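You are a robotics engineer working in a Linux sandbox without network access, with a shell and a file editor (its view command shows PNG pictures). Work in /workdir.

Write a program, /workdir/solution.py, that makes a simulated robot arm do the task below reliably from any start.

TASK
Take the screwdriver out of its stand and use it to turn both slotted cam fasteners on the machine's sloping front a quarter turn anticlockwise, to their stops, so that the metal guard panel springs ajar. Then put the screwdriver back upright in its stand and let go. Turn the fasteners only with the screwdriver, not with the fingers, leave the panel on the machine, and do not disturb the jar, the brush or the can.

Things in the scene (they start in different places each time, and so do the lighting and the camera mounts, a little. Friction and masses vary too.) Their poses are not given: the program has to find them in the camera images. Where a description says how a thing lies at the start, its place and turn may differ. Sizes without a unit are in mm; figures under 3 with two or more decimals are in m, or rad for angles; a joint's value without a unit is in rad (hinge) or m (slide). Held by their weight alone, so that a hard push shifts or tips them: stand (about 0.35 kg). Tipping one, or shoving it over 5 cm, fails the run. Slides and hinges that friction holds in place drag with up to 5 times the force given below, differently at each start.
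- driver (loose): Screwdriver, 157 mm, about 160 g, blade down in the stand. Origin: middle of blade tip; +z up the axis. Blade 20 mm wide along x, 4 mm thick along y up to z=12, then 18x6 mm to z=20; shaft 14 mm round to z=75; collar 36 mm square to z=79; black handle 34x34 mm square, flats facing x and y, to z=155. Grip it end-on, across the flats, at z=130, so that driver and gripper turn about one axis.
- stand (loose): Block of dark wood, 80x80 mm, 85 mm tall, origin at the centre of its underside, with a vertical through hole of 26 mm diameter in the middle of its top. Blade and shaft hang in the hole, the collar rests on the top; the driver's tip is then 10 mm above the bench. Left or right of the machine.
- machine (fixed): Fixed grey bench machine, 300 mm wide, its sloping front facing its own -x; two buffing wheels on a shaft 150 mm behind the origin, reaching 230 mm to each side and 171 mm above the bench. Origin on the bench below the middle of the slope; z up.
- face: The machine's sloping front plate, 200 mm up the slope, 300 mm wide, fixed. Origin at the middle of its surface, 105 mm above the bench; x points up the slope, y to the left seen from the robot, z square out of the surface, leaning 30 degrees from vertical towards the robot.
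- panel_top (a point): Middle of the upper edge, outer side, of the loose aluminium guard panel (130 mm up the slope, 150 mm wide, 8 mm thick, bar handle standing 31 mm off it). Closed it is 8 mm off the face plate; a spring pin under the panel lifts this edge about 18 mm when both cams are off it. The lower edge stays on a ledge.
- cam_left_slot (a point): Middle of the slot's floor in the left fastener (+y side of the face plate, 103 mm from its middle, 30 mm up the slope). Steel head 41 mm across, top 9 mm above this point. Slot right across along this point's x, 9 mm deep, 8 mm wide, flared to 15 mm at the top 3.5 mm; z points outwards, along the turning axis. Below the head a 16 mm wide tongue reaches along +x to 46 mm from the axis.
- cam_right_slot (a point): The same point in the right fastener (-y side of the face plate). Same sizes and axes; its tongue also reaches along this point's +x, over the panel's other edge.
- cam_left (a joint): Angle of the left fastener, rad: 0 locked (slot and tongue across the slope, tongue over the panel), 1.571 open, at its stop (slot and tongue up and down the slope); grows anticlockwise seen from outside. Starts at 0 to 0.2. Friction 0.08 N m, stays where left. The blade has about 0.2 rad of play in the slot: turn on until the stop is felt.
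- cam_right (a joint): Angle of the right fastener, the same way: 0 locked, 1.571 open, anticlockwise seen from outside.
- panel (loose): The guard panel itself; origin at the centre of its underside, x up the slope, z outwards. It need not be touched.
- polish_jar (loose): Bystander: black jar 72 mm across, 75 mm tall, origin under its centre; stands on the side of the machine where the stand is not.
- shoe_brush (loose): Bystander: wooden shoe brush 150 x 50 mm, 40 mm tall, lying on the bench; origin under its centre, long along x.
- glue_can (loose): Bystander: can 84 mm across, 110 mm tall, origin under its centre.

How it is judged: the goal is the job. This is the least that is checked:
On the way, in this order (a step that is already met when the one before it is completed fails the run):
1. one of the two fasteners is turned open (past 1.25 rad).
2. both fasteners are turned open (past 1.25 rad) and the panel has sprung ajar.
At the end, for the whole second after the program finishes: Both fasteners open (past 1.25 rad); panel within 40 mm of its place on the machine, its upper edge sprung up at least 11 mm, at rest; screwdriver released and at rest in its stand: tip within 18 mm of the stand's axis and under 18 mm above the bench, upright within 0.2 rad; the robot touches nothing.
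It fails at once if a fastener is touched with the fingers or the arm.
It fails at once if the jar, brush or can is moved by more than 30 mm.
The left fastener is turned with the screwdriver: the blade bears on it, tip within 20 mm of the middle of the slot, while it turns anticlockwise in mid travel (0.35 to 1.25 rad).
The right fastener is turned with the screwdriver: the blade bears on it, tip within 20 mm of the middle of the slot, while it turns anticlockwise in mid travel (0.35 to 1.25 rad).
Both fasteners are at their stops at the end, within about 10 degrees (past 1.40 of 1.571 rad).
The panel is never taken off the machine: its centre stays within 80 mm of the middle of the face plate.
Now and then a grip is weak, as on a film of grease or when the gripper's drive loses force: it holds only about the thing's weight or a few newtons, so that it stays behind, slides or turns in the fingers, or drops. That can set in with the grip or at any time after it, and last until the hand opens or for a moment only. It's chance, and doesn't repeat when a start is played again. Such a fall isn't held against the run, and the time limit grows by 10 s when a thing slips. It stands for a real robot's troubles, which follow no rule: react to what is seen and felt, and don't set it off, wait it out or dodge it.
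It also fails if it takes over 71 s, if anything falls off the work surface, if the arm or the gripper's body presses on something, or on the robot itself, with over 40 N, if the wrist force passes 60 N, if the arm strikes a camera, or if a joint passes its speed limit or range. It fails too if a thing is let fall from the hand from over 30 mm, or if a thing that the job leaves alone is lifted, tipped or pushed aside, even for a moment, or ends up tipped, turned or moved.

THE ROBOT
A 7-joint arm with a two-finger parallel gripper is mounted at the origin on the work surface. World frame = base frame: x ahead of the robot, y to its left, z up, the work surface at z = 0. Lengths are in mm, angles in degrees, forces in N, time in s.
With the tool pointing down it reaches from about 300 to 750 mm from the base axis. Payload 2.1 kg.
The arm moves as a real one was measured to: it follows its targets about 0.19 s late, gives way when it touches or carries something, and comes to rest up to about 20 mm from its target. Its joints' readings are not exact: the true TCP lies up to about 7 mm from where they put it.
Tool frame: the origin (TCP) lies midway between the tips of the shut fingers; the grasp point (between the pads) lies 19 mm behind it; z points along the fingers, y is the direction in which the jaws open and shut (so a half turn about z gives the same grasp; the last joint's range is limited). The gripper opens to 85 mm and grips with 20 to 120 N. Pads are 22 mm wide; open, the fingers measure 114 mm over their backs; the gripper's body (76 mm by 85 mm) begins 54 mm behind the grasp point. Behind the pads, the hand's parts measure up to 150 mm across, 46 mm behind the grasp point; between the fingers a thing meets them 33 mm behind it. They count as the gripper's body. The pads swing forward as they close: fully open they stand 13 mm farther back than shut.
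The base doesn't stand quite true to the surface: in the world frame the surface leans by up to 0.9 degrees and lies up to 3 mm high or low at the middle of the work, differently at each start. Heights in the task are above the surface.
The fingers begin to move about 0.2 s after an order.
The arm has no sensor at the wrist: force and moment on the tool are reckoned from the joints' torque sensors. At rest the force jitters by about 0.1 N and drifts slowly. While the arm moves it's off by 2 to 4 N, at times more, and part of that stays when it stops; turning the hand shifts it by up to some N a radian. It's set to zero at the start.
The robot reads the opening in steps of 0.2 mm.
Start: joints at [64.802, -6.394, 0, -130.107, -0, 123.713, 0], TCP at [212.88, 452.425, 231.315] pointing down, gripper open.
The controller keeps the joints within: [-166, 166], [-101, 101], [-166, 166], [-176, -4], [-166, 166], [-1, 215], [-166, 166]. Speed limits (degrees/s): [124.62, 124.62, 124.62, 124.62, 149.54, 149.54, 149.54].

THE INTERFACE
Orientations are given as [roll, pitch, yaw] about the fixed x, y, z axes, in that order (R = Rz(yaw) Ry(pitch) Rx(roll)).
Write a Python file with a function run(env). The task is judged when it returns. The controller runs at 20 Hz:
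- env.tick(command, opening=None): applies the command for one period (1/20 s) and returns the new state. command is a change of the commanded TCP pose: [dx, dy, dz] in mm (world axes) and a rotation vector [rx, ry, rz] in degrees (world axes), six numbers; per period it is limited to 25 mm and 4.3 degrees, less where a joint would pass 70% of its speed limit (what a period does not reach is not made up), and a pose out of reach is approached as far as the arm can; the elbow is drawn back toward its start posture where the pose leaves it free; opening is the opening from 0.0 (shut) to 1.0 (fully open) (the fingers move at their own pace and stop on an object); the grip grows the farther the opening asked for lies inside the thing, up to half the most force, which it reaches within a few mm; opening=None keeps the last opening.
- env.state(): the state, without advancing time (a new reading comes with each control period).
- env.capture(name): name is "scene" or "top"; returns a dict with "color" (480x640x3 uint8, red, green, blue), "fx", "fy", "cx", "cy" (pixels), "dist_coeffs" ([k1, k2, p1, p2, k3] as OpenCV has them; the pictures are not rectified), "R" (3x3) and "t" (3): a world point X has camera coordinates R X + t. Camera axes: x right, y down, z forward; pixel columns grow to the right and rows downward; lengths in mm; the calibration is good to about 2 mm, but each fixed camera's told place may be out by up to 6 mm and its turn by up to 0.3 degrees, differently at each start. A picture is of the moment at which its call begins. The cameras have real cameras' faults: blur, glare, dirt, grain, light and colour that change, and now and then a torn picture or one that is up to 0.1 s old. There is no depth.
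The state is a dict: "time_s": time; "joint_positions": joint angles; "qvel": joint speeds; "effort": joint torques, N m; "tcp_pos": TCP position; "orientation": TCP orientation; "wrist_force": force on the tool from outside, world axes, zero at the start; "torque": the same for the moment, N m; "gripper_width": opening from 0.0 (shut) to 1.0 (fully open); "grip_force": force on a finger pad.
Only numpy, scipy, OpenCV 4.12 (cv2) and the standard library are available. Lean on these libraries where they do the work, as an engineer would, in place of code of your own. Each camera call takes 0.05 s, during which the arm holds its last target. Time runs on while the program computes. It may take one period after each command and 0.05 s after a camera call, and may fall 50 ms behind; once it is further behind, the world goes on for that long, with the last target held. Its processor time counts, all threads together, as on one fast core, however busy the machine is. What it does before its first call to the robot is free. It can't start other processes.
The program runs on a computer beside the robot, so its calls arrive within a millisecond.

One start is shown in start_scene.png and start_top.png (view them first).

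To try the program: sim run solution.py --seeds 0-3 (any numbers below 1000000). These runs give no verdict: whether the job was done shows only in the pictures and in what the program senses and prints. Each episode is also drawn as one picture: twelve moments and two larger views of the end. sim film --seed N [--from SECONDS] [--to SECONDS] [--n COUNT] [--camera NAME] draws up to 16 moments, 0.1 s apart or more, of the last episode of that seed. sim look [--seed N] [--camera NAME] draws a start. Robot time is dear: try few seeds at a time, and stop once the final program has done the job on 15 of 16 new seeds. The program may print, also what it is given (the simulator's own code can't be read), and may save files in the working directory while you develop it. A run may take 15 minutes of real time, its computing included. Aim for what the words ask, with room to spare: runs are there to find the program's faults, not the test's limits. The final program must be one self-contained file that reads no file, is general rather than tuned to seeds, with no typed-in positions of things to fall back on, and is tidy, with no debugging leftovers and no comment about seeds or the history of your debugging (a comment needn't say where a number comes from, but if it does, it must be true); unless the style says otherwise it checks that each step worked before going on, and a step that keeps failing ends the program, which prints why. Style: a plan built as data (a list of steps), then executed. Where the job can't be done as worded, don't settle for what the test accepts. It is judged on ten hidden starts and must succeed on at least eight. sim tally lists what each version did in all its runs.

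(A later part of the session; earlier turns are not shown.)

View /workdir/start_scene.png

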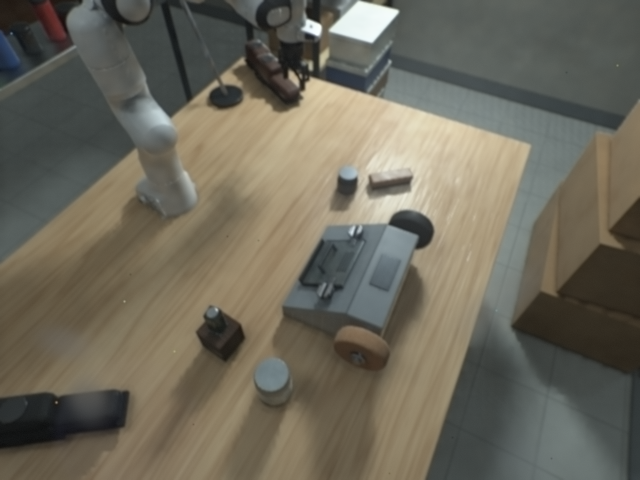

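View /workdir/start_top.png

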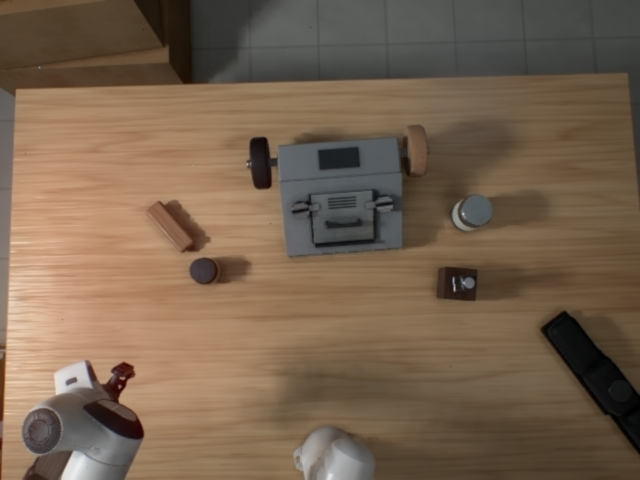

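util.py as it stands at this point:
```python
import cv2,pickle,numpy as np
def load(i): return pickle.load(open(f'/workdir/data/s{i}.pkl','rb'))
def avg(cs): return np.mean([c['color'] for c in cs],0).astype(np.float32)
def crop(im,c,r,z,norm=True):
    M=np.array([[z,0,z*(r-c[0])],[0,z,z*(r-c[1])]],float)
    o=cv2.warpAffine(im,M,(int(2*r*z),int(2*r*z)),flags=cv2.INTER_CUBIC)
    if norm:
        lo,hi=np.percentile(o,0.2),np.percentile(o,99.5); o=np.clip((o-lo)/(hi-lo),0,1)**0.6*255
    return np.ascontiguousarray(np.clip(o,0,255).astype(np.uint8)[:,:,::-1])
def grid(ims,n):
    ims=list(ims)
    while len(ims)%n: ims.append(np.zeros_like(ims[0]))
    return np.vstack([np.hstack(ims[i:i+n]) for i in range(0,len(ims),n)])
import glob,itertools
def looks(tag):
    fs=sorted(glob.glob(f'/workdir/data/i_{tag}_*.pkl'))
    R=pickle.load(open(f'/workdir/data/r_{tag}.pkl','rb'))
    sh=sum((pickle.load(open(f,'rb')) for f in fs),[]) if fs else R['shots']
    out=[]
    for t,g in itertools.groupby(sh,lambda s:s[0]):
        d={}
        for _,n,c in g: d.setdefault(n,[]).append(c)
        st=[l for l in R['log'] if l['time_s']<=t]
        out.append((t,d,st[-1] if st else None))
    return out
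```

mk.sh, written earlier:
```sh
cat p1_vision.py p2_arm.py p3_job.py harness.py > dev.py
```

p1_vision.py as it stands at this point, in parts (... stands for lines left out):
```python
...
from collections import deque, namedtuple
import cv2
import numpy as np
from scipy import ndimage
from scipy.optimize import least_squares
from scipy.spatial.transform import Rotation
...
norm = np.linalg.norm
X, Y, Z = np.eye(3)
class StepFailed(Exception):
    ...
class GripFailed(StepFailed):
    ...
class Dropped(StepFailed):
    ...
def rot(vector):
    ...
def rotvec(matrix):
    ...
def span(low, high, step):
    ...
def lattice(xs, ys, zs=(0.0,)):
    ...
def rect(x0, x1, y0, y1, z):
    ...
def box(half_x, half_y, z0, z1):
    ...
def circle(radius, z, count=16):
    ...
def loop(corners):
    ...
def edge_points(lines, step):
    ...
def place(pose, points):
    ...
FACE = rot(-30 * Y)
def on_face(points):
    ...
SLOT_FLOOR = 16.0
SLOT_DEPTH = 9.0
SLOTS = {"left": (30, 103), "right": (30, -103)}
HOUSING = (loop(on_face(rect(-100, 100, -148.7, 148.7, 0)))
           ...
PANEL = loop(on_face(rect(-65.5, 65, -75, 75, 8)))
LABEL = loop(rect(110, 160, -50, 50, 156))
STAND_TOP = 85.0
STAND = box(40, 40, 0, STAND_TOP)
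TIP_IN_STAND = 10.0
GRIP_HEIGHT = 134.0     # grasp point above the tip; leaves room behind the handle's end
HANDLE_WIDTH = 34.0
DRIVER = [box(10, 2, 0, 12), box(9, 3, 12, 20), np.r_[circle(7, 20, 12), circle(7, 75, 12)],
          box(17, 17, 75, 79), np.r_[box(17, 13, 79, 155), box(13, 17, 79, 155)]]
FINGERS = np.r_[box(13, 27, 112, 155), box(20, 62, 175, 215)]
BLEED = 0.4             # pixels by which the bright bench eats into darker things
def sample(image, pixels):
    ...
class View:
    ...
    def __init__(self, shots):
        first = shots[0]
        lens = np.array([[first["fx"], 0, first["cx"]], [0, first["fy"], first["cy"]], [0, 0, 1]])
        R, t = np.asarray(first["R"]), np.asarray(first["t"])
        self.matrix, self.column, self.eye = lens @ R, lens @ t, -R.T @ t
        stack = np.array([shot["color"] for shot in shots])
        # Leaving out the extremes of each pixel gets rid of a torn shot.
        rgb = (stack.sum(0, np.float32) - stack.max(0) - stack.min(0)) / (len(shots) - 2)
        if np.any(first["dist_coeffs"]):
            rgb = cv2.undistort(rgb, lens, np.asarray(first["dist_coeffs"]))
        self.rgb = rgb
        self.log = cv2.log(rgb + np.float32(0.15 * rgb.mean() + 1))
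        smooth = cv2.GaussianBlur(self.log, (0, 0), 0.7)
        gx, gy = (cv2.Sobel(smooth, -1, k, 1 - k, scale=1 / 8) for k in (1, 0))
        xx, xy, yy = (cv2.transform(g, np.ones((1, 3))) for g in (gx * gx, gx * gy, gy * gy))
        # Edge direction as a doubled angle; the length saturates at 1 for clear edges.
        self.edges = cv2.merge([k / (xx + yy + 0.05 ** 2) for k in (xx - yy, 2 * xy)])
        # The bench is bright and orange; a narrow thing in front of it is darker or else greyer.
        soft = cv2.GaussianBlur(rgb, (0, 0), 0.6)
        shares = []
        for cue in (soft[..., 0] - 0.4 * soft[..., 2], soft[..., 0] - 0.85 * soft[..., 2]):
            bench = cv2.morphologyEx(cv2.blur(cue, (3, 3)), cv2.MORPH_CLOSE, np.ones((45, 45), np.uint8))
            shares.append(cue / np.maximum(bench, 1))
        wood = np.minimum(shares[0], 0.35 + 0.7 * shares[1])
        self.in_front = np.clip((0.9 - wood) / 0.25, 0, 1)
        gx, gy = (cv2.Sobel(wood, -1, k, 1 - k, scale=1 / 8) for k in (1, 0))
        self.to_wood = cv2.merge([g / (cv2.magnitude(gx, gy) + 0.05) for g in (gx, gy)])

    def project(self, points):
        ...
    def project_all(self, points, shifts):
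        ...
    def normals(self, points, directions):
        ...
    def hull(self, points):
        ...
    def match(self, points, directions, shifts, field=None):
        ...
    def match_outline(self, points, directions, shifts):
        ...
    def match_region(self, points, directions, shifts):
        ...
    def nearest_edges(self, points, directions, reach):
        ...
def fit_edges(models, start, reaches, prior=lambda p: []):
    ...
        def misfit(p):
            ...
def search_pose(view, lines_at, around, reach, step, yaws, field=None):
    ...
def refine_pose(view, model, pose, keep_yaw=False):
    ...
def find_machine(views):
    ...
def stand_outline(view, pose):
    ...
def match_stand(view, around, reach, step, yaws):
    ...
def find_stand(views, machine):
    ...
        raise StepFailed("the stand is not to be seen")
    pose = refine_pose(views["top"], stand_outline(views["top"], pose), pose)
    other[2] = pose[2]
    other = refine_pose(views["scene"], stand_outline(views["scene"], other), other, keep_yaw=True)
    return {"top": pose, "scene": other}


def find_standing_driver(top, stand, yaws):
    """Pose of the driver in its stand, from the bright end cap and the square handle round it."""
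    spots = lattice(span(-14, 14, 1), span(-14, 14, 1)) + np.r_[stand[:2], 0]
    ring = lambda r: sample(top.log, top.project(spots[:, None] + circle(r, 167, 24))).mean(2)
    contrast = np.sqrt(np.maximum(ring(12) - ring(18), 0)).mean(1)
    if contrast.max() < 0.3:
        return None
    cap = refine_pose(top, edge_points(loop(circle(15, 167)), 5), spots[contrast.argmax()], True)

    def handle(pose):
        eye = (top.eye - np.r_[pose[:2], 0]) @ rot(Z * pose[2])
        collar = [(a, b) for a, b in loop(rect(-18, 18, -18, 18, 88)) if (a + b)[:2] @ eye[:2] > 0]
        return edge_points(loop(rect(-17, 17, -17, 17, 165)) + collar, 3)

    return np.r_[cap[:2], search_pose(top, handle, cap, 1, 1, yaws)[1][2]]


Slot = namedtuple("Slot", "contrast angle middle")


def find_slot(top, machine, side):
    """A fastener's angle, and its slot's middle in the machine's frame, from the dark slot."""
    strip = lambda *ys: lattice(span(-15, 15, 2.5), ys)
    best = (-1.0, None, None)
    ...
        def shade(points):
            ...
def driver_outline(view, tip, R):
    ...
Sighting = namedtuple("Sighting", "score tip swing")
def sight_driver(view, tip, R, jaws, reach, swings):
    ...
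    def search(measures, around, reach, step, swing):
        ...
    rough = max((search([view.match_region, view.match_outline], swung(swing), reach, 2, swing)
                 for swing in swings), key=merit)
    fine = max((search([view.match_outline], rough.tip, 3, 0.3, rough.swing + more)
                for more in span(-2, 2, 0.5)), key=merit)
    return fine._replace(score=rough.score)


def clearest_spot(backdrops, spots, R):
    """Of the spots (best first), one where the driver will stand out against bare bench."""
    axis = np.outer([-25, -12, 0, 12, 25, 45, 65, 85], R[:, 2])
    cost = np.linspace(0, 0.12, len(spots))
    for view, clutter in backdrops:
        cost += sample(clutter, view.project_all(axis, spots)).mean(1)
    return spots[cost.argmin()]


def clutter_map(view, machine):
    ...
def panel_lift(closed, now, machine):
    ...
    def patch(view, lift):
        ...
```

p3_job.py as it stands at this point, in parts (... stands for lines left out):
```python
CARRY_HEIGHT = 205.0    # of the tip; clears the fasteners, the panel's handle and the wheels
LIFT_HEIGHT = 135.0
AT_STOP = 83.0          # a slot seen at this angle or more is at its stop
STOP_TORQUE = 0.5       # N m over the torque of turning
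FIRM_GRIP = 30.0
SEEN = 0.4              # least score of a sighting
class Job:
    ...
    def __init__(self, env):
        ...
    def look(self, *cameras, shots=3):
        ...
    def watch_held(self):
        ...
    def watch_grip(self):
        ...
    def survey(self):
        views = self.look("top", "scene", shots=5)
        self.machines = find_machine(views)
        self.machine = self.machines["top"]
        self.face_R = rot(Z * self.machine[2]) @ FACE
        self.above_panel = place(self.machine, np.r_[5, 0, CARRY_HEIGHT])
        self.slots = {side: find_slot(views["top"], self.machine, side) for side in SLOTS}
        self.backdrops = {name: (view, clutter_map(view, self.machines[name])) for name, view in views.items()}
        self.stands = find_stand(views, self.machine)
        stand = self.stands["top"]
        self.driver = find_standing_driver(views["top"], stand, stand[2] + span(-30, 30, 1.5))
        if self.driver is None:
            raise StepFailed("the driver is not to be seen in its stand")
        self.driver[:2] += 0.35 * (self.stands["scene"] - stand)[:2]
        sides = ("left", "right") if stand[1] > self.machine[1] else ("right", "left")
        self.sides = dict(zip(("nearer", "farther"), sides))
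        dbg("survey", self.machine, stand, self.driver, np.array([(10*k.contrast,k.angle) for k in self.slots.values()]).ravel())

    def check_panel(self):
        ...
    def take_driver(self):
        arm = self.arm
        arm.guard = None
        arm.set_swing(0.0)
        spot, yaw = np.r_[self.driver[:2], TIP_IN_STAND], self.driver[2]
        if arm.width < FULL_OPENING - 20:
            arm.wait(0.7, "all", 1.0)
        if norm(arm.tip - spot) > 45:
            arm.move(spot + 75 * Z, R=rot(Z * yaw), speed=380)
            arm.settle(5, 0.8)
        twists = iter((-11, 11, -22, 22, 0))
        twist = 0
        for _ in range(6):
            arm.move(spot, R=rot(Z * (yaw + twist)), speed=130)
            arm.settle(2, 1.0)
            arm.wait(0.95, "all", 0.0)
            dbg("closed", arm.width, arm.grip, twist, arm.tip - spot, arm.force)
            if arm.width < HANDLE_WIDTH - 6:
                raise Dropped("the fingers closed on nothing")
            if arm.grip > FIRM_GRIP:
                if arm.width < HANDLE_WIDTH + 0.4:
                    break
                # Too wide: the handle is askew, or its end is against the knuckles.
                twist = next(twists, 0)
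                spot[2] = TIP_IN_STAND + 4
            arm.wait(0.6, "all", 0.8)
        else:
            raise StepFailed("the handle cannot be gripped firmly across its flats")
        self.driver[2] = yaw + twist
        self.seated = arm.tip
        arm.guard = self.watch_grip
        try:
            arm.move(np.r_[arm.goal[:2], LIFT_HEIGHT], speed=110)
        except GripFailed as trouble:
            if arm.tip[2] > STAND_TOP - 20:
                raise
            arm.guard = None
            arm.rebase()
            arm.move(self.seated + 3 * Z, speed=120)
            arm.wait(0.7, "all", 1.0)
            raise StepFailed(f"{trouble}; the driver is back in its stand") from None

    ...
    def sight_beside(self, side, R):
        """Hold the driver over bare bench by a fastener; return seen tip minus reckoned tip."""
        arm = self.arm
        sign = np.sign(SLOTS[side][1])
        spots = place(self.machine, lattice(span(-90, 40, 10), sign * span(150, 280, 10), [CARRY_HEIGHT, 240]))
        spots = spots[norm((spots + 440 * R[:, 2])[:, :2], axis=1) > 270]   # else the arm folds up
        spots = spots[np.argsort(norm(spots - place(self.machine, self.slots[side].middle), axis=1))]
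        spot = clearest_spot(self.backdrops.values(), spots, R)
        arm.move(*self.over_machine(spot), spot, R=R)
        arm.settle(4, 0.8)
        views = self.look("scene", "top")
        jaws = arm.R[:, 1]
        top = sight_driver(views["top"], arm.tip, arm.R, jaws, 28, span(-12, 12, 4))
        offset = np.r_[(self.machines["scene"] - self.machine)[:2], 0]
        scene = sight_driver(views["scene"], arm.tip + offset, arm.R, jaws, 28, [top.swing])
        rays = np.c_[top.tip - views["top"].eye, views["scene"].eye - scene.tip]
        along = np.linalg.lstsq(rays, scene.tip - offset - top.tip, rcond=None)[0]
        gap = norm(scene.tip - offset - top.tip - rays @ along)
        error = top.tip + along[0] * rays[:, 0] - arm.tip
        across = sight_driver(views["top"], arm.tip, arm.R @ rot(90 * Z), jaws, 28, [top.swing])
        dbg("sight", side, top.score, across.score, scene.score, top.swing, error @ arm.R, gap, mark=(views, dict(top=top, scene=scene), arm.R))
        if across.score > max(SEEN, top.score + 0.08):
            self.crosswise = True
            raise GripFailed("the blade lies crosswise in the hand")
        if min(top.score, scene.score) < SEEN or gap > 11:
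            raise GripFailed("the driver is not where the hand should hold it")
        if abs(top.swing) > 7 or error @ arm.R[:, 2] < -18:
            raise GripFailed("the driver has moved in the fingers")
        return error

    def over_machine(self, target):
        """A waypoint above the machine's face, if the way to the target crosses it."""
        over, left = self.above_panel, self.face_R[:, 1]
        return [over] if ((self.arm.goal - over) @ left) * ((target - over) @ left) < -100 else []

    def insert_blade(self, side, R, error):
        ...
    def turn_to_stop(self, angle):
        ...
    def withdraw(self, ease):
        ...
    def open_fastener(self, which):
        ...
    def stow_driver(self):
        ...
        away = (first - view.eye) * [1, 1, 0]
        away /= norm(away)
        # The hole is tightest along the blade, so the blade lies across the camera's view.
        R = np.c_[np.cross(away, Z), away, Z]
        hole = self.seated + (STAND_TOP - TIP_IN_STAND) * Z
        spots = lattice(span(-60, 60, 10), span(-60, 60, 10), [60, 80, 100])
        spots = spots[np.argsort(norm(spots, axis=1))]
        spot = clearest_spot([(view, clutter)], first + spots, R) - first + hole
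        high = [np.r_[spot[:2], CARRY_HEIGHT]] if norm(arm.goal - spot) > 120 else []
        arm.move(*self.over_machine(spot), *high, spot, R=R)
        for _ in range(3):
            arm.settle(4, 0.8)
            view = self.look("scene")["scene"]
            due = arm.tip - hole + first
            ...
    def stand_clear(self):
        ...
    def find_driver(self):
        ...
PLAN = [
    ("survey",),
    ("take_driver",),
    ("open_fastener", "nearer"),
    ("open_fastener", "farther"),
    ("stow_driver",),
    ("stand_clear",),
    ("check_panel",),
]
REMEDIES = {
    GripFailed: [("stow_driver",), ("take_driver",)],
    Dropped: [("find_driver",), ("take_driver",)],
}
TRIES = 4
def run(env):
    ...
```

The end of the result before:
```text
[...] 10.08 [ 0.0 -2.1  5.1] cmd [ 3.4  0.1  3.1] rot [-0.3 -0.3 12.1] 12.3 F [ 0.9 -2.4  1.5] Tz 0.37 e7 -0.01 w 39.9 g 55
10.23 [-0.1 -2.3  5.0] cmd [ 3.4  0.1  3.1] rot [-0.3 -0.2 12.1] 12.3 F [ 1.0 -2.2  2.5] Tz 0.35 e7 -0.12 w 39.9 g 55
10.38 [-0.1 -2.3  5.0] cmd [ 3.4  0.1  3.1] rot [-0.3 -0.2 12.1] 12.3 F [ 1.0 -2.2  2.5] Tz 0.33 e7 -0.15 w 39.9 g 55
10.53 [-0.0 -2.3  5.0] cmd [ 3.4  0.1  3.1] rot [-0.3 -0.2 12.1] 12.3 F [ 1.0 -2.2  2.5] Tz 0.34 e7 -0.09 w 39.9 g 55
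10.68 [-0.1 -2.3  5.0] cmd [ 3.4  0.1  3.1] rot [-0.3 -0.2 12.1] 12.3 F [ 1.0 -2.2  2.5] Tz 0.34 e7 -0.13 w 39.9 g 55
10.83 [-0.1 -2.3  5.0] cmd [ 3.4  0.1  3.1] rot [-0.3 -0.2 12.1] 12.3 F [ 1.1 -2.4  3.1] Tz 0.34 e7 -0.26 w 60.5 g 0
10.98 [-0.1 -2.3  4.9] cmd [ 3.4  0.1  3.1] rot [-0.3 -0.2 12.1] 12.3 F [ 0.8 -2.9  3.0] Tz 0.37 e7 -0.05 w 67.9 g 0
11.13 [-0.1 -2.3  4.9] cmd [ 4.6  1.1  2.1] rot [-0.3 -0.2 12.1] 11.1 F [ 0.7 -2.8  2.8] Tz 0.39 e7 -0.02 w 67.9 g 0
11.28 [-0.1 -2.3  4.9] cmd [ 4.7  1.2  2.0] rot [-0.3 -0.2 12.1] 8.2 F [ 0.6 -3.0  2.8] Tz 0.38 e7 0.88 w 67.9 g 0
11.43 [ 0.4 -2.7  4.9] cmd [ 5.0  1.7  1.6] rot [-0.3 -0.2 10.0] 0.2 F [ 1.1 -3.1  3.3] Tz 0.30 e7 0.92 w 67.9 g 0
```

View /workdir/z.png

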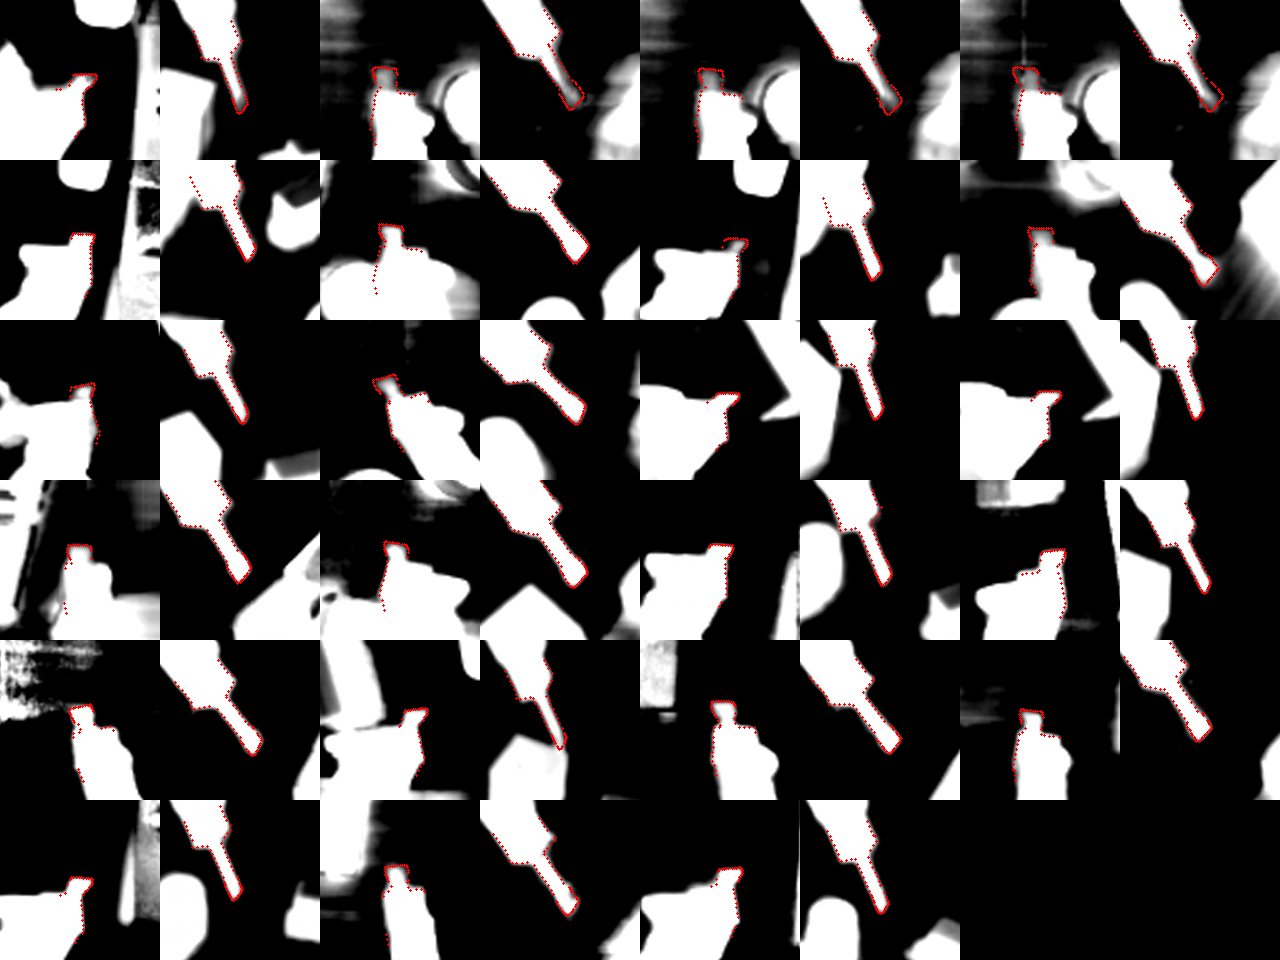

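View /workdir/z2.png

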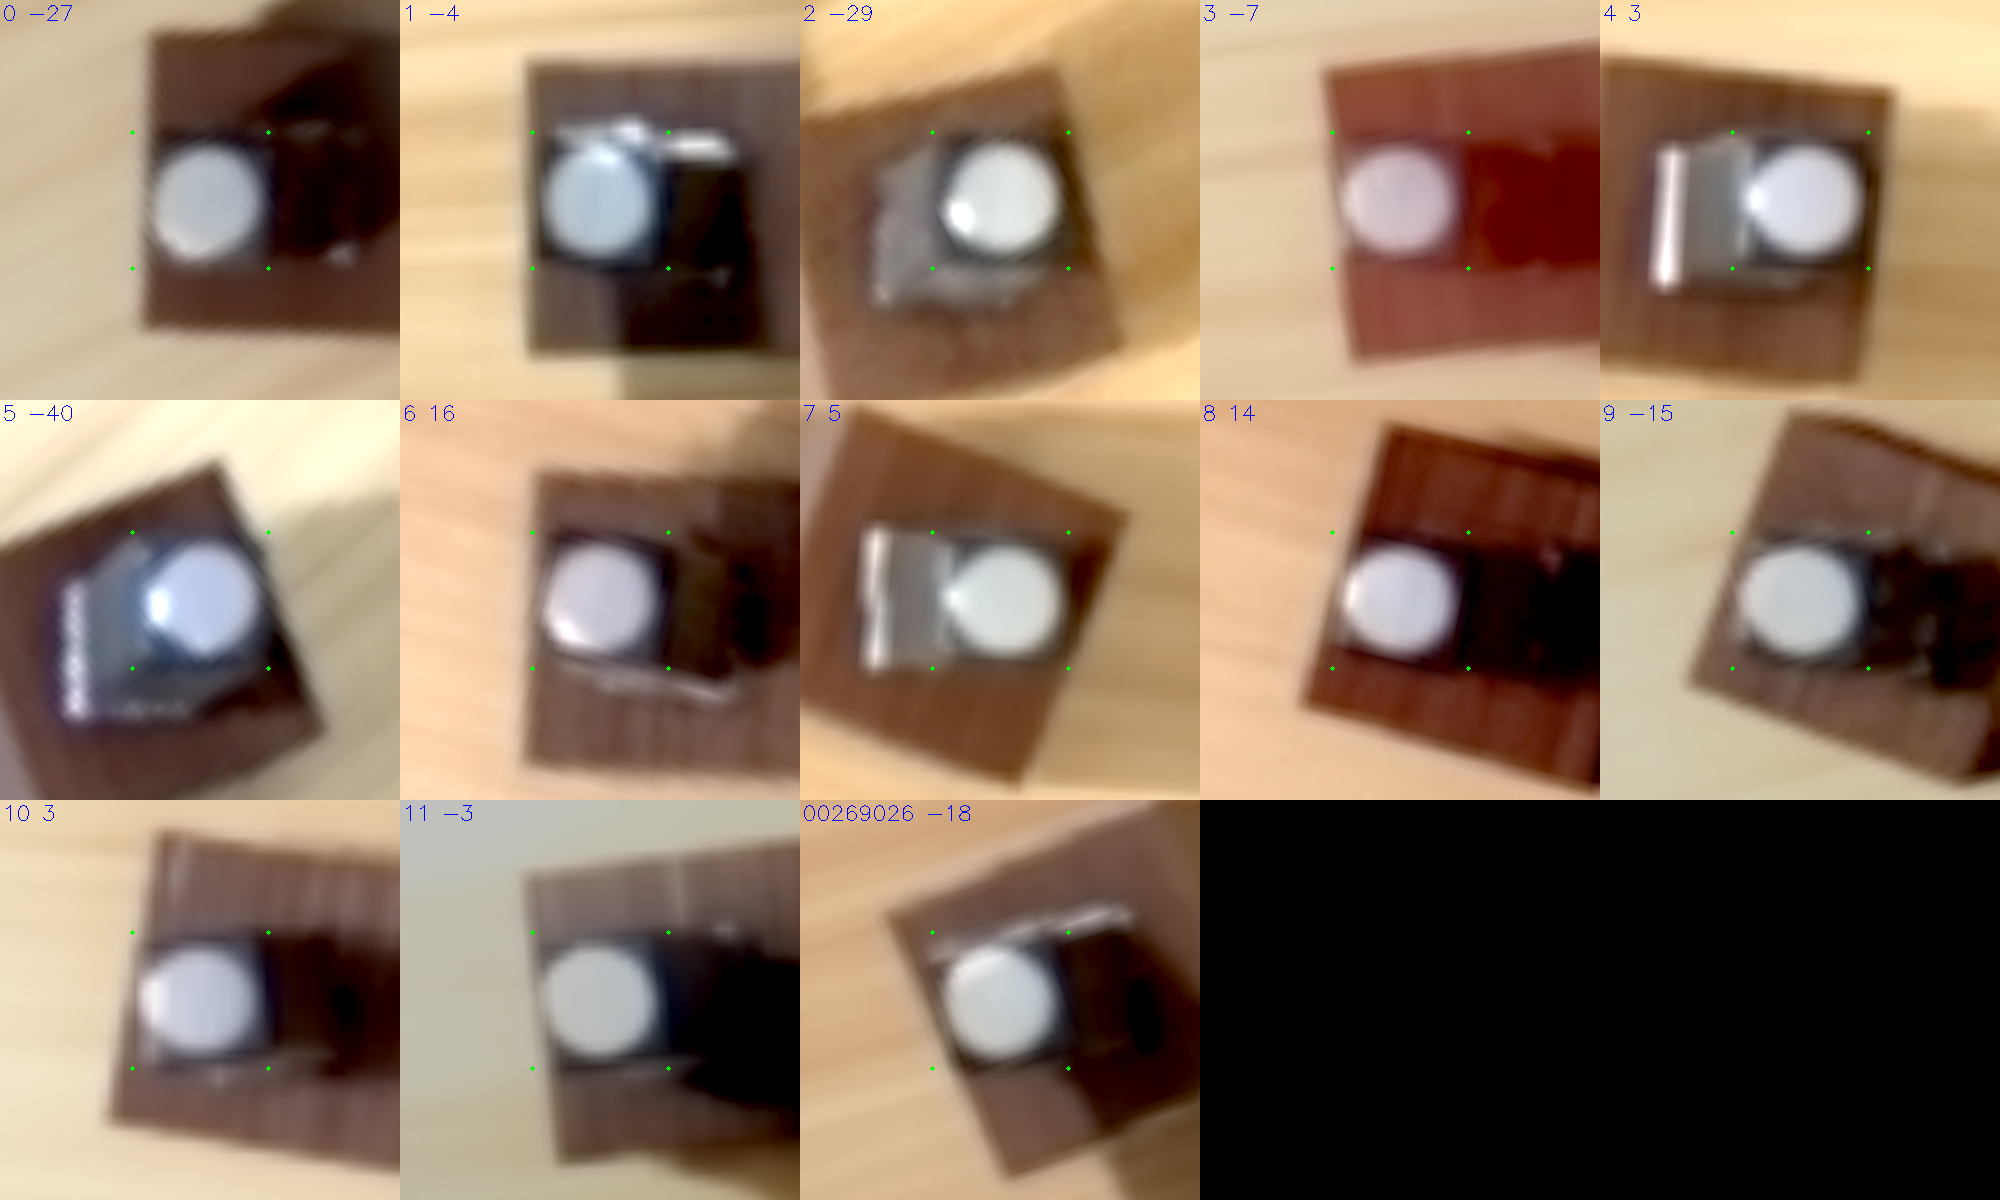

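```bash
cd /workdir; python3 - <<'E'
s=open('p1_vision.py').read()
s=s.replace("0.35 + 0.7 * shares[1]","0.15 + 0.9 * shares[1]")
a=s.index("    def handle(pose):");b=s.index("Slot = named")
s=s[:a]+'''    rim = cv2.convexHull(np.float32(top.project(place(stand, STAND))))

    def handle(pose):
        eye = (top.eye - np.r_[pose[:2], 0]) @ rot(Z * pose[2])
        collar = [(a, b) for a, b in loop(rect(-18, 18, -18, 18, 88)) if (a + b)[:2] @ eye[:2] > 0]
        points, directions = edge_points(loop(rect(-HH, HH, -HH, HH, 165)) + collar, 2)
        # The stand's own rim is a far stronger edge than the handle's.
        inside = [cv2.pointPolygonTest(rim, pixel.tolist(), True) > MG
                  for pixel in top.project(place(pose, points))]
        return points[inside], directions[inside]

    scores = [search_pose(top, handle, cap, 1, 1, [yaw])[0] for yaw in yaws]
    return np.r_[cap[:2], yaws[ndimage.gaussian_filter1d(scores, 2, mode="nearest").argmax()]]


'''+s[b:]
open('p1_vision.py','w').write(s)
E
cat > t13.py <<'E'
from util import *; from p1_vision import *; import p1_vision as pv
truth=np.array([-27,-12,-29,-10,3,-40,6,5,8,-20,3,3,-3]); D=[]
for i in list(range(12))+['00269026']:
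    d=load(i) if type(i)==int else looks(i)[0][1]
    V={k:View(d[k]) for k in('top','scene')}; m=find_machine(V); D.append((V['top'],find_stand(V,m['top'])['top']))
for pv.HH in (15.5,16.5,17.5):
  for pv.MG in (1.5,2.5):
    e=np.array([find_standing_driver(v,s,s[2]+span(-27,27,1.5))[2] for v,s in D])-truth; print(pv.HH,pv.MG,e.round(),e.std().round(1))
E
python3 t13.py
```

```text
15.5 1.5 [ -2.  -4.  -3.   6.   0.   0.  13.   0.   6.   5.  -3. -14. -16.] 7.5
15.5 2.5 [ -0.  -2.  -3.   6.  -1.   2.  11.   0.   9.   5.  -3. -15. -19.] 8.3
16.5 1.5 [ -0.   2.  -3.  -9.   0.   0.  17.   2.   6.   5.  -3. -11. -19.] 8.5
16.5 2.5 [ -0.   2.  -5.  -7.   0.   2.  13.   2.   8.   5.  -3. -11. -19.] 7.9
17.5 1.5 [  1.   4.  -2.  -9.  -1.   0.  17.   2.   8.   4.  -3. -12. -19.] 8.7
17.5 2.5 [ -0.   4.  -2.  -7.   0.   0.  13.   2.   6.   4.  -3. -12. -19.] 7.8
```

```bash
cd /workdir; cat >> t13.py <<'E'
print()
ims=[]
for v,s in D:
    c=find_standing_driver(v,s,s[2]+span(-27,27,9)); a,b=np.meshgrid(np.arange(35,-35,-.25),np.arange(35,-35,-.25),indexing='ij')
    L=sample(v.log,v.project(np.dstack([a+c[0],b+c[1],0*a+165]))); f=L[...,2]-L[...,0]
    ims.append(cv2.normalize(f,None,0,255,cv2.NORM_MINMAX).astype(np.uint8))
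cv2.imwrite('z.png',grid(ims,5))
for rs in ((17,18,19),(18,19,20),(17,18,19,20,21),(19,20,21)):
  for wl in (0,.15,.3):
    o=[]
    for v,s in D:
        c=find_standing_driver(v,s,s[2]+span(-27,27,9)); an=np.arange(72)*np.pi/36
        L=sample(v.log,v.project(np.array([circle(r,165,72) for r in rs])+np.r_[c[:2],0])); f=(L[...,2]-L[...,0]-wl*L.mean(2)).mean(0)
        f=np.maximum(f,np.percentile(f,25))
        y=np.degrees(np.angle(-(f*np.exp(4j*an)).sum()))/4; o.append(s[2]+(y-s[2]+45)%90-45)
    e=np.array(o)-truth; print(rs,wl,e.round(),e.std().round(1))
E
sed -i 's/^for pv.HH in .*/for pv.HH in (16.5,):/' t13.py; python3 t13.py
```

View /workdir/z.png

```text
16.5 1.5 [ -0.   2.  -3.  -9.   0.   0.  17.   2.   6.   5.  -3. -11. -19.] 8.5
16.5 2.5 [ -0.   2.  -5.  -7.   0.   2.  13.   2.   8.   5.  -3. -11. -19.] 7.9

(17, 18, 19) 0 [ -2.  -4.  35. -11.  14.  13.  -1.  -4. -49.  -1.   2.  -1.  -6.] 18.1
(17, 18, 19) 0.15 [ -4.  -9.   2.  -2.  12.  16.  -1.  -6. -37.  -1.   3.   3. -10.] 12.2
(17, 18, 19) 0.3 [ -6. -10.   2.   1.   8.  18.  -0.  -8. -21.  -3.   4.   7. -13.] 9.8
(18, 19, 20) 0 [ -2.  -3.  42. -26.  15.  12.  -2.  -3.  33.  -0.   2.  -0.  -6.] 16.8
(18, 19, 20) 0.15 [-3. -9.  3. -1. 13. 14.  0. -5. 12. -1.  4.  3. -9.] 7.3
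(18, 19, 20) 0.3 [ -4. -12.   3.   2.   7.  14.   1.  -8.  -4.  -2.   6.   6. -13.] 7.5
(17, 18, 19, 20, 21) 0 [ -2.  -3.  41. -18.  14.  13.  -2.  -3.  30.   0.   2.  -1.  -6.] 15.3
(17, 18, 19, 20, 21) 0.15 [-3. -9.  3. -1. 12. 13.  0. -5.  1.  0.  4.  3. -9.] 6.5
(17, 18, 19, 20, 21) 0.3 [ -4. -12.   3.   2.   7.  14.   1.  -8.  -6.  -1.   6.   6. -13.] 7.6
(19, 20, 21) 0 [ -2.  -2.  42. -35.  15.  13.  -2.  -2.  23.   2.   1.  -1.  -5.] 16.9
(19, 20, 21) 0.15 [-2. -9.  9. -0. 12. 12.  1. -4.  4.  1.  4.  3. -9.] 6.5
(19, 20, 21) 0.3 [ -2. -13.   3.   3.   7.  11.   2.  -7.  -1.  -0.   6.   6. -12.] 7.0
```

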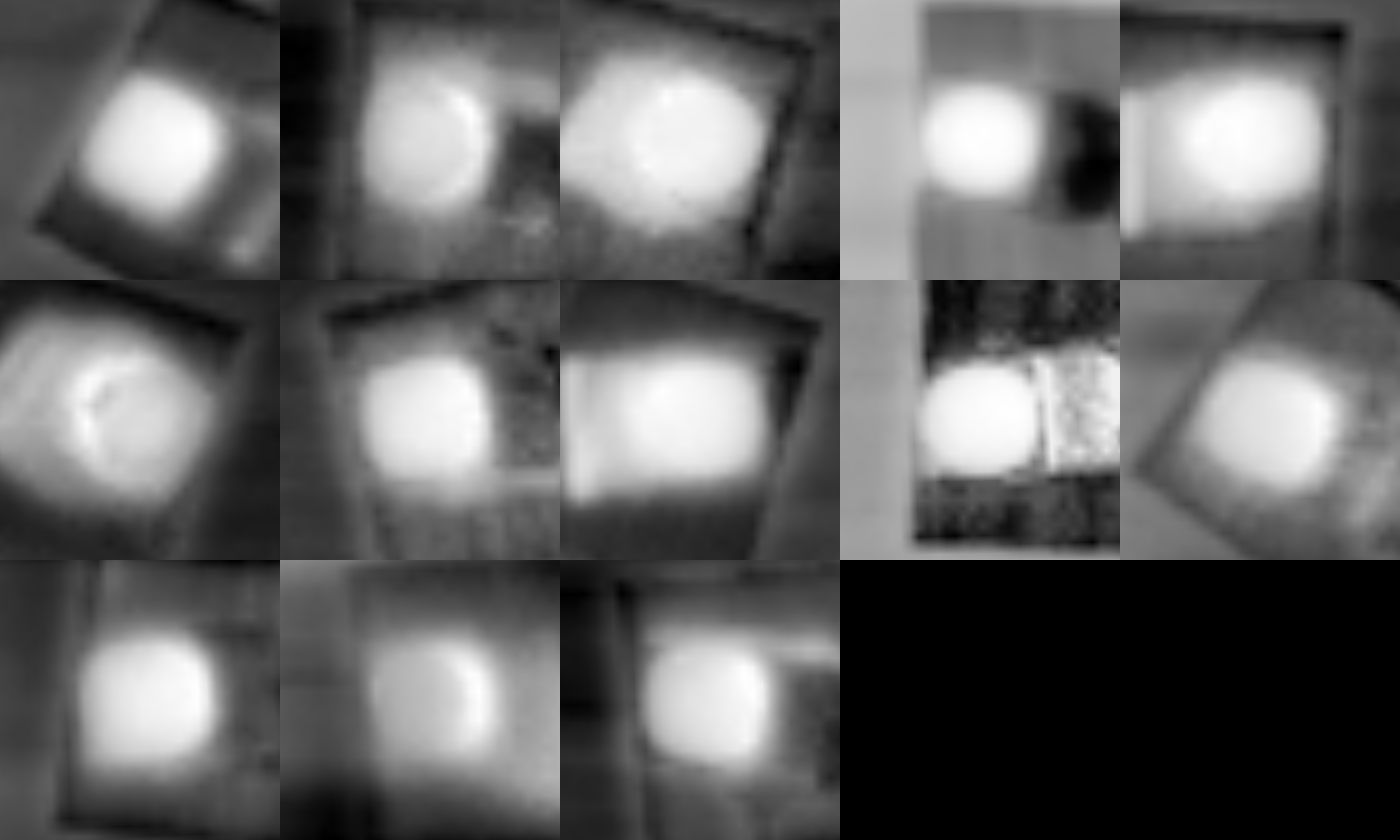

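```bash
cd /workdir; python3 - <<'E'
s=open('p1_vision.py').read()
a=s.index("    rim = cv2.convexHull(np.float32(top.project(place(stand");b=s.index("Slot = named")
s=s[:a]+'''    def handle(pose):
        eye = (top.eye - np.r_[pose[:2], 0]) @ rot(Z * pose[2])
        collar = [(a, b) for a, b in loop(rect(-18, 18, -18, 18, 88)) if (a + b)[:2] @ eye[:2] > 0]
        return edge_points(loop(rect(-17, 17, -17, 17, 165)) + collar, 3)

    # Two weak cues to the yaw: the handle's edges, and its bluish corners round the cap.
    by_edges = search_pose(top, handle, cap, 1, 1, stand[2] + span(-30, 30, 1.5))[1][2]
    colours = sample(top.log, top.project(place(cap, np.array([circle(r, 165, 72) for r in range(17, 22)]))))
    blue = (colours[..., 2] - colours[..., 0] - 0.15 * colours.mean(2)).mean(0)
    by_corners = -np.angle(-np.fft.rfft(np.maximum(blue, np.percentile(blue, 25)))[4], deg=True) / 4
    by_corners = stand[2] + (by_corners - stand[2] + 45) % 90 - 45
    return np.r_[cap[:2], (by_edges + by_corners) / 2]


'''+s[b:]
s=s.replace("def find_standing_driver(top, stand, yaws):","def find_standing_driver(top, stand):")
s=s.replace('''    return spots[cost.argmin()]''','''    return spots[np.argsort(cost)]''').replace('def clearest_spot(','def clearest_first(').replace('''"""Of the spots (best first), one where the driver will stand out against bare bench."""''','''"""Sort spots (given handiest first) by how well the driver will show against bare bench."""''')
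open('p1_vision.py','w').write(s)

s=open('p3_job.py').read()
s=s.replace("stand, stand[2] + span(-30, 30, 1.5))","stand)")
s=s.replace("clearest_spot([(view, clutter)], first + spots, R) - first","clearest_first([(view, clutter)], first + spots, R)[0] - first")
a=s.index("        twists = iter(");b=s.index("        self.seated = arm.tip")
s=s[:a]+'''        arm.move(spot, R=rot(Z * yaw), speed=130)
        arm.settle(2, 1.0)
        widths = [FULL_OPENING]
        for _ in range(5):
            arm.wait(0.95 if arm.width > 60 else 0.75, "all", 0.0)
            dbg("closed", arm.width, arm.grip, arm.tip - spot, arm.force)
            self.watch_held()
            if arm.grip > FIRM_GRIP and arm.width < HANDLE_WIDTH + 0.4:
                break
            # Each squeeze turns a handle that is askew some way towards lying flat.
            stuck = arm.grip > FIRM_GRIP and arm.width > widths[-1] - 0.7
            widths.append(arm.width if arm.grip > FIRM_GRIP else widths[-1])
            arm.wait(0.45, "all", 0.7)
            if stuck:
                yaw += 14 if len(widths) % 2 else -14
                arm.move(spot + 4 * Z, R=rot(Z * yaw))
        else:
            raise StepFailed("the handle cannot be gripped firmly across its flats")
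        self.driver[2] = yaw
'''+s[b:]
a=s.index("        spot = clearest_spot(self.backdrops");b=s.index("    def over_machine")
s=s[:a]+'''        spots = clearest_first(self.backdrops.values(), spots, R)
        for _ in range(3):
            arm.move(*self.over_machine(spots[0]), spots[0], R=R)
            arm.settle(4, 0.8)
            error = self.triangulate_tip()
            if error is not None:
                return error
            spots = spots[norm(spots - spots[0], axis=1) > 55]     # the light is different there
            if not len(spots):
                break
        raise GripFailed("the driver is not where the hand should hold it")

    def triangulate_tip(self):
        """Seen tip minus reckoned tip, or None if the cameras do not show the driver as held."""
        arm, views = self.arm, self.look("scene", "top")
        offset = np.r_[(self.machines["scene"] - self.machine)[:2], 0]

        def sight(R, swings):
            top = sight_driver(views["top"], arm.tip, R, arm.R[:, 1], 28, swings)
            return top, sight_driver(views["scene"], arm.tip + offset, R, arm.R[:, 1], 28, [top.swing])

        top, scene = sight(arm.R, span(-12, 12, 4))
        crosswise = [sighting.score for sighting in sight(arm.R @ rot(90 * Z), [top.swing])]
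        rays = np.c_[top.tip - views["top"].eye, views["scene"].eye - scene.tip]
        along = np.linalg.lstsq(rays, scene.tip - offset - top.tip, rcond=None)[0]
        gap = norm(scene.tip - offset - top.tip - rays @ along)
        error = top.tip + along[0] * rays[:, 0] - arm.tip
        dbg("sight", top.score, scene.score, top.score + scene.score - sum(crosswise), top.swing, error @ arm.R, gap, mark=(views, dict(top=top, scene=scene), arm.R))
        if min(crosswise) > SEEN + 0.1 and sum(crosswise) > top.score + scene.score + 0.1:
            self.crosswise = True
            raise GripFailed("the blade lies crosswise in the hand")
        if min(top.score, scene.score) < SEEN or gap > 10 or abs(top.swing) > 7:
            return None
        if error @ arm.R[:, 2] < -18:
            raise GripFailed("the driver has slid in the fingers")
        return error

'''+s[b:]
open('p3_job.py','w').write(s)
E
sh mk.sh; python3 - <<'E'
from util import *; from p1_vision import *
truth=np.array([-27,-12,-29,-10,3,-40,6,5,8,-20,3,3,-3]); o=[]
for i in list(range(12))+['00269026']:
    d=load(i) if type(i)==int else looks(i)[0][1]
    V={k:View(d[k]) for k in('top','scene')}; m=find_machine(V); o.append(find_standing_driver(V['top'],find_stand(V,m['top'])['top'])[2])
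print((o-truth).round())
E
sim run dev.py --seeds 12-17
```

```text
[ -2.  -0.   2.   1.   6.   7.   5.  -2.   3.   3.   2.  -2. -12.]
seed 12: ran (53.97 s, 0.52 s of it while the program computed)
  peaks (forces smoothed over 0.04 s; joint_speed as a share of its limit): {'wrist_N': 17.12, 'joint_speed': 0.59}
  printed:
      0.0 survey [518.6  81.9  -7.5] [440.5 358.5   5. ] [443.2 353.8 -14.9] [9.6 9.5 8.6 2. ]
      5.8 closed 35.02 56.22 [-2.3  1.7  0.3] [-2.2  3.1 -1.3]
      7.0 closed 34.79 56.52 [-3.6  2.   0.7] [-0.7  2.7 -0.4]
      8.9 closed 34.79 56.07 [0.  0.5 3.9] [-1.4  2.  -1.5]
     10.7 closed 34.55 56.6 [ 1.5 -0.3  5.4] [-1.   2.2 -1.9]
     12.5 closed 34.79 56.27 [-0.8  0.8  5.4] [-1.2  2.9  1.6]
     13.6 take_driver: the handle cannot be gripped firmly across its flats
     16.4 closed 34.55 56.83 [-0.7 -0.5  0.4] [-2.1  2.1  1.9]
     17.6 closed 33.86 3.28 [-0.4  0.3  0.5] [-2.1  1.5  1.1]
     18.8 closed 33.16 59.97 [-0.2  0.8  0.7] [-2.1  1.6  1.8]
     22.3 sight 0.71 0.69 0.24 -0.5 [-2.  -6.7  0.1] 1.31
     26.0 touch [-1.1 -1.3 -0.6] [-0.1 -3.  15.8]
     28.6 stop 118.14 [ 0.9 -4.6  9.3] [0.  0.2 0.4 0.4 0.4 0.4 0.2 0.2 0.2 0.5 0.5 0.5 0.5 0.5 1. ]
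     31.2 slot 0.78 89.0
     33.0 sight 0.55 0.64 0.08 2.0 [-6.9 -7.7 -3.7] 1.93
     37.0 touch [-0.2 -1.4 -3.3] [-1.7 -0.3  9.7]
     39.8 stop 120.01 [ 9.8 -3.9 11.9] [0.3 0.4 0.6 0.3 0.4 0.2 0.5 0.6 0.6 0.5 0.6 0.6 0.6 0.8 1.2]
     42.4 slot 0.9 90.5
     45.3 stow sight 0.71 -0.5
     45.3 stow 0.74 [-1.3 -1.   0. ] [0.6 7.5 0. ]
     50.5 hole True [  0.6   1.1 -74.7] [-1.2 -0.2  5.1]
     52.5 panel 16.0
    rec 00269026
seed 13: ran (43.09 s, 0.49 s of it while the program computed)
  peaks (forces smoothed over 0.04 s; joint_speed as a share of its limit): {'wrist_N': 19.89, 'joint_speed': 0.7}
  printed:
      0.0 survey [618.3 -13.   -5.7] [ 451.  -336.5   16.9] [ 449.8 -339.1   16.9] [ 6.8  8.   7.4 11. ]
      7.2 closed 33.16 59.59 [ 4.8 -0.5  0.8] [2.9 4.1 0.3]
     11.4 sight 0.62 0.74 0.22 3.5 [-24.2   5.   -0.3] 1.44
     15.9 touch [ 1.4 -0.8  0.8] [-2.3 -1.3  6.8]
     18.5 stop 118.76 [22.   5.  20.7] [1.7 1.7 1.7 1.7 1.8 1.6 1.2 1.2 1.1 1.3 1.2 1.2 1.3 1.6 1.8]
     21.1 slot 0.76 89.0
     22.6 sight 0.77 0.76 0.37 2.0 [-20.9   3.4  -1.6] 0.65
     26.3 touch [-0.9 -0.5  0.4] [-0.5  1.8  7. ]
     29.1 stop 122.51 [13.1  3.6 11.8] [2.  1.7 1.6 1.7 1.4 1.2 1.2 1.2 1.  1.2 1.2 1.1 1.3 1.6 1.8]
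     31.7 slot 0.74 92.0
     34.8 stow sight 0.68 0.5
     34.8 stow 0.88 [-1.   0.2  0. ] [ 0.7 -7.2  0. ]
     39.6 hole True [  0.1  -0.3 -75.4] [-5.5 -0.  15.3]
     41.6 panel 17.0
    rec 01738540
seed 14: ran (42.77 s, 0.32 s of it while the program computed)
  peaks (forces smoothed over 0.04 s; joint_speed as a share of its limit): {'wrist_N': 15.6, 'joint_speed': 0.62}
  printed:
      0.0 survey [647.6 -26.6   8.5] [398.3 369.4 -18.2] [401.8 376.1 -21.3] [9.4 9.5 8.1 3.5]
      5.7 closed 33.63 59.09 [-1.8  0.9  0.3] [ 0.2  0.2 -1.1]
      9.4 sight 0.8 0.73 0.47 0.0 [ 2.2 -4.4  5.3] 2.73
     12.7 touch [-0.2  0.9  5.2] [ 0.3 -1.   6.3]
     15.4 stop 120.64 [-1.2 -6.6 13.3] [0.5 0.7 0.7 0.6 0.7 0.6 0.5 0.5 0.6 0.5 0.6 0.5 0.7 1.  1.1]
     18.1 slot 0.87 90.5
     20.1 sight 0.74 0.82 0.29 -1.5 [ 2.1 -0.6 -1. ] 1.54
     25.0 touch [1.1 3.4 1.1] [-1.4  2.8  4.9]
     27.8 stop 120.64 [ 4.6 -7.4 16.7] [0.7 0.9 0.6 0.9 0.8 0.6 0.3 0.4 0.4 0.5 0.6 0.7 0.8 1.1 1.2]
     30.4 slot 0.87 92.0
     34.0 stow sight 0.77 -1.0
     34.0 stow 0.9 [ 0.6 -0.7  0. ] [ 5.7 13.9  0. ]
     39.3 hole True [  1.2   0.3 -74.9] [-0.8 -1.6  4.7]
     41.3 panel 17.0
    rec 01288443
seed 15: ran (43.67 s, 0.42 s of it while the program computed)
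  peaks (forces smoothed over 0.04 s; joint_speed as a share of its limit): {'wrist_N': 10.26, 'joint_speed': 0.71}
  printed:
      0.0 survey [572.9  -5.1 -10.8] [ 394.9 -341.9   10. ] [ 397.6 -345.2   30.2] [9.1 9.5 8.5 3.5]
      7.1 closed 33.16 60.02 [ 4.2 -2.4  0.3] [ 0.2 -0.2  2.5]
     11.7 sight 0.55 0.77 0.09 1.0 [-13.   -3.3  -1. ] 0.28
     15.9 touch [ 1.3 -0.8 -1.5] [ 0.6 -0.9  6.6]
     18.6 stop 119.39 [13.   0.3 14.2] [1.3 1.1 1.4 1.5 1.2 1.  0.9 0.7 0.8 0.9 1.  1.  1.2 1.3 1.7]
     21.2 slot 0.85 89.0
     23.0 sight 0.81 0.74 0.3 0.5 [-8.  -1.7  6.1] 0.92
     26.5 touch [1.  2.4 6.7] [-0.8 -1.5  7.9]
     29.2 stop 120.64 [ 7.9 -2.3 11.9] [1.  1.1 1.2 1.1 0.9 1.  1.  1.  1.  0.8 1.  0.9 1.2 1.4 1.8]
     31.8 slot 0.91 89.0
     34.8 stow sight 0.7 0.0
     34.8 stow 0.87 [ 0.1 -0.3  0. ] [ 0.8 -1.8  0. ]
     40.2 hole True [  0.2  -1.  -77. ] [ 1.  -0.5  6. ]
     42.2 panel 17.0
    rec 01344875
seed 16: ran (44.99 s, 0.54 s of it while the program computed)
  peaks (forces smoothed over 0.04 s; joint_speed as a share of its limit): {'wrist_N': 11.61, 'joint_speed': 0.69}
  printed:
      0.0 survey [536.5  46.2  -3.5] [ 445.3 -250.6   21.3] [ 450.3 -245.9    8.7] [9.7 3.5 8.8 6.5]
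      6.6 closed 33.63 24.35 [4.3 0.  0.9] [-3.2 -0.3 -1.1]
      7.8 closed 33.16 59.58 [4.7 0.2 1.1] [-3.3 -0.7 -1.2]
     12.0 sight 0.53 0.74 0.1 2.5 [ -3.2 -11.2   3. ] 1.43
     16.5 touch [ 0.2 -0.3 -3.5] [-1.7 -0.9  7.6]
     19.2 stop 119.39 [14.3 -1.2 16.4] [1.5 1.4 1.3 1.4 1.4 1.2 1.2 1.3 1.2 1.2 1.2 1.2 1.3 1.3 1.8]
     21.8 slot 0.75 92.0
     23.8 sight 0.76 0.72 0.39 1.0 [  1.1 -11.8   4.3] 2.44
     27.7 touch [-1.1 -1.9 -3.2] [-1.7  0.6  6.8]
     30.5 stop 119.39 [ 8.9 -4.4 15.8] [1.6 1.3 1.3 1.5 1.3 1.1 1.1 1.  1.2 1.  0.9 1.  1.1 1.3 1.7]
     33.1 slot 0.65 89.0
     36.0 stow sight 0.71 0.0
     36.0 stow 0.6 [-0.7  0.5  0. ] [5.1 1.2 0. ]
     41.5 hole True [  0.4  -1.  -75.6] [-1.   1.4  5.7]
     43.5 panel 17.0
    rec 02557831
seed 17: ran (65.61 s, 0.46 s of it while the program computed)
  peaks (forces smoothed over 0.04 s; joint_speed as a share of its limit): {'wrist_N': 18.92, 'joint_speed': 0.67}
  printed:
      0.0 survey [611.8  -9.1  -3.2] [372.9 365.6   9.3] [374.5 365.    2.5] [7.4 2.  8.1 5. ]
      5.3 closed 34.32 58.49 [-0.8  0.   0.6] [ 3.7 -1.8  2.4]
      9.1 sight 0.76 0.74 0.36 0.0 [ 3.1 -9.9 13.6] 0.72
     11.9 open_fastener nearer: the grip is down to 14 N
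     15.2 stow sight 0.75 1.0
     15.2 stow 0.81 [-1.9  1.8  0. ] [ 0. 14.  0.]
     20.3 hole True [  1.7   1.7 -71.3] [-4.7 -2.2  4.9]
     23.1 closed 33.63 11.13 [ 2.8 -0.4 -0.2] [ 0.4 -0.4  0.5]
     24.3 closed 33.16 60.18 [ 2.8 -0.  -0.1] [ 0.4 -0.3  1.5]
     28.5 sight 0.79 0.72 0.39 0.0 [-0.4 -9.5 13.5] 1.31
     33.1 touch [-2.9  0.9 -1. ] [0.6 2.  6.9]
     35.8 stop 118.76 [ 5.6 -9.2 21.8] [ 0.1  0.3  0.5  0.3  0.2 -0.   0.2 -0.1 -0.1  0.   0.1  0.   0.1  0.3  0.7]
     38.4 slot 0.95 92.0
     40.5 sight 0.75 0.78 0.38 0.0 [-4.9 -6.8 17.1] 1.23
     45.1 touch [ 0.7  1.4 -0.6] [1.7 2.8 5.4]
     47.8 stop 117.51 [ 8.8 -4.4 19.4] [ 0.1 -0.  -0.1 -0.1 -0.  -0.2 -0.2 -0.3 -0.5 -0.3 -0.2 -0.5 -0.4  0.1  0.4]
     50.4 slot 0.91 87.5
     53.8 stow sight 0.73 0.0
     53.8 stow 0.81 [0.5 5.5 0. ] [ 2.4 24.1  0. ]
     57.7 hole True [-0.  -0.2 -5.9] [-0.9 -0.2  7.6]
     62.1 hole True [  0.8   4.6 -75.3] [-2.7 -1.   5.2]
     64.2 panel 18.0
    rec 01702538
seed 12 drawn, picture: /workdir/pics/film_38_12.png
seed 13 drawn, picture: /workdir/pics/film_38_13.png
seed 14 drawn, picture: /workdir/pics/film_38_14.png
seed 15 drawn, picture: /workdir/pics/film_38_15.png
seed 16 drawn, picture: /workdir/pics/film_38_16.png
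seed 17 drawn, picture: /workdir/pics/film_38_17.png
6 run
```

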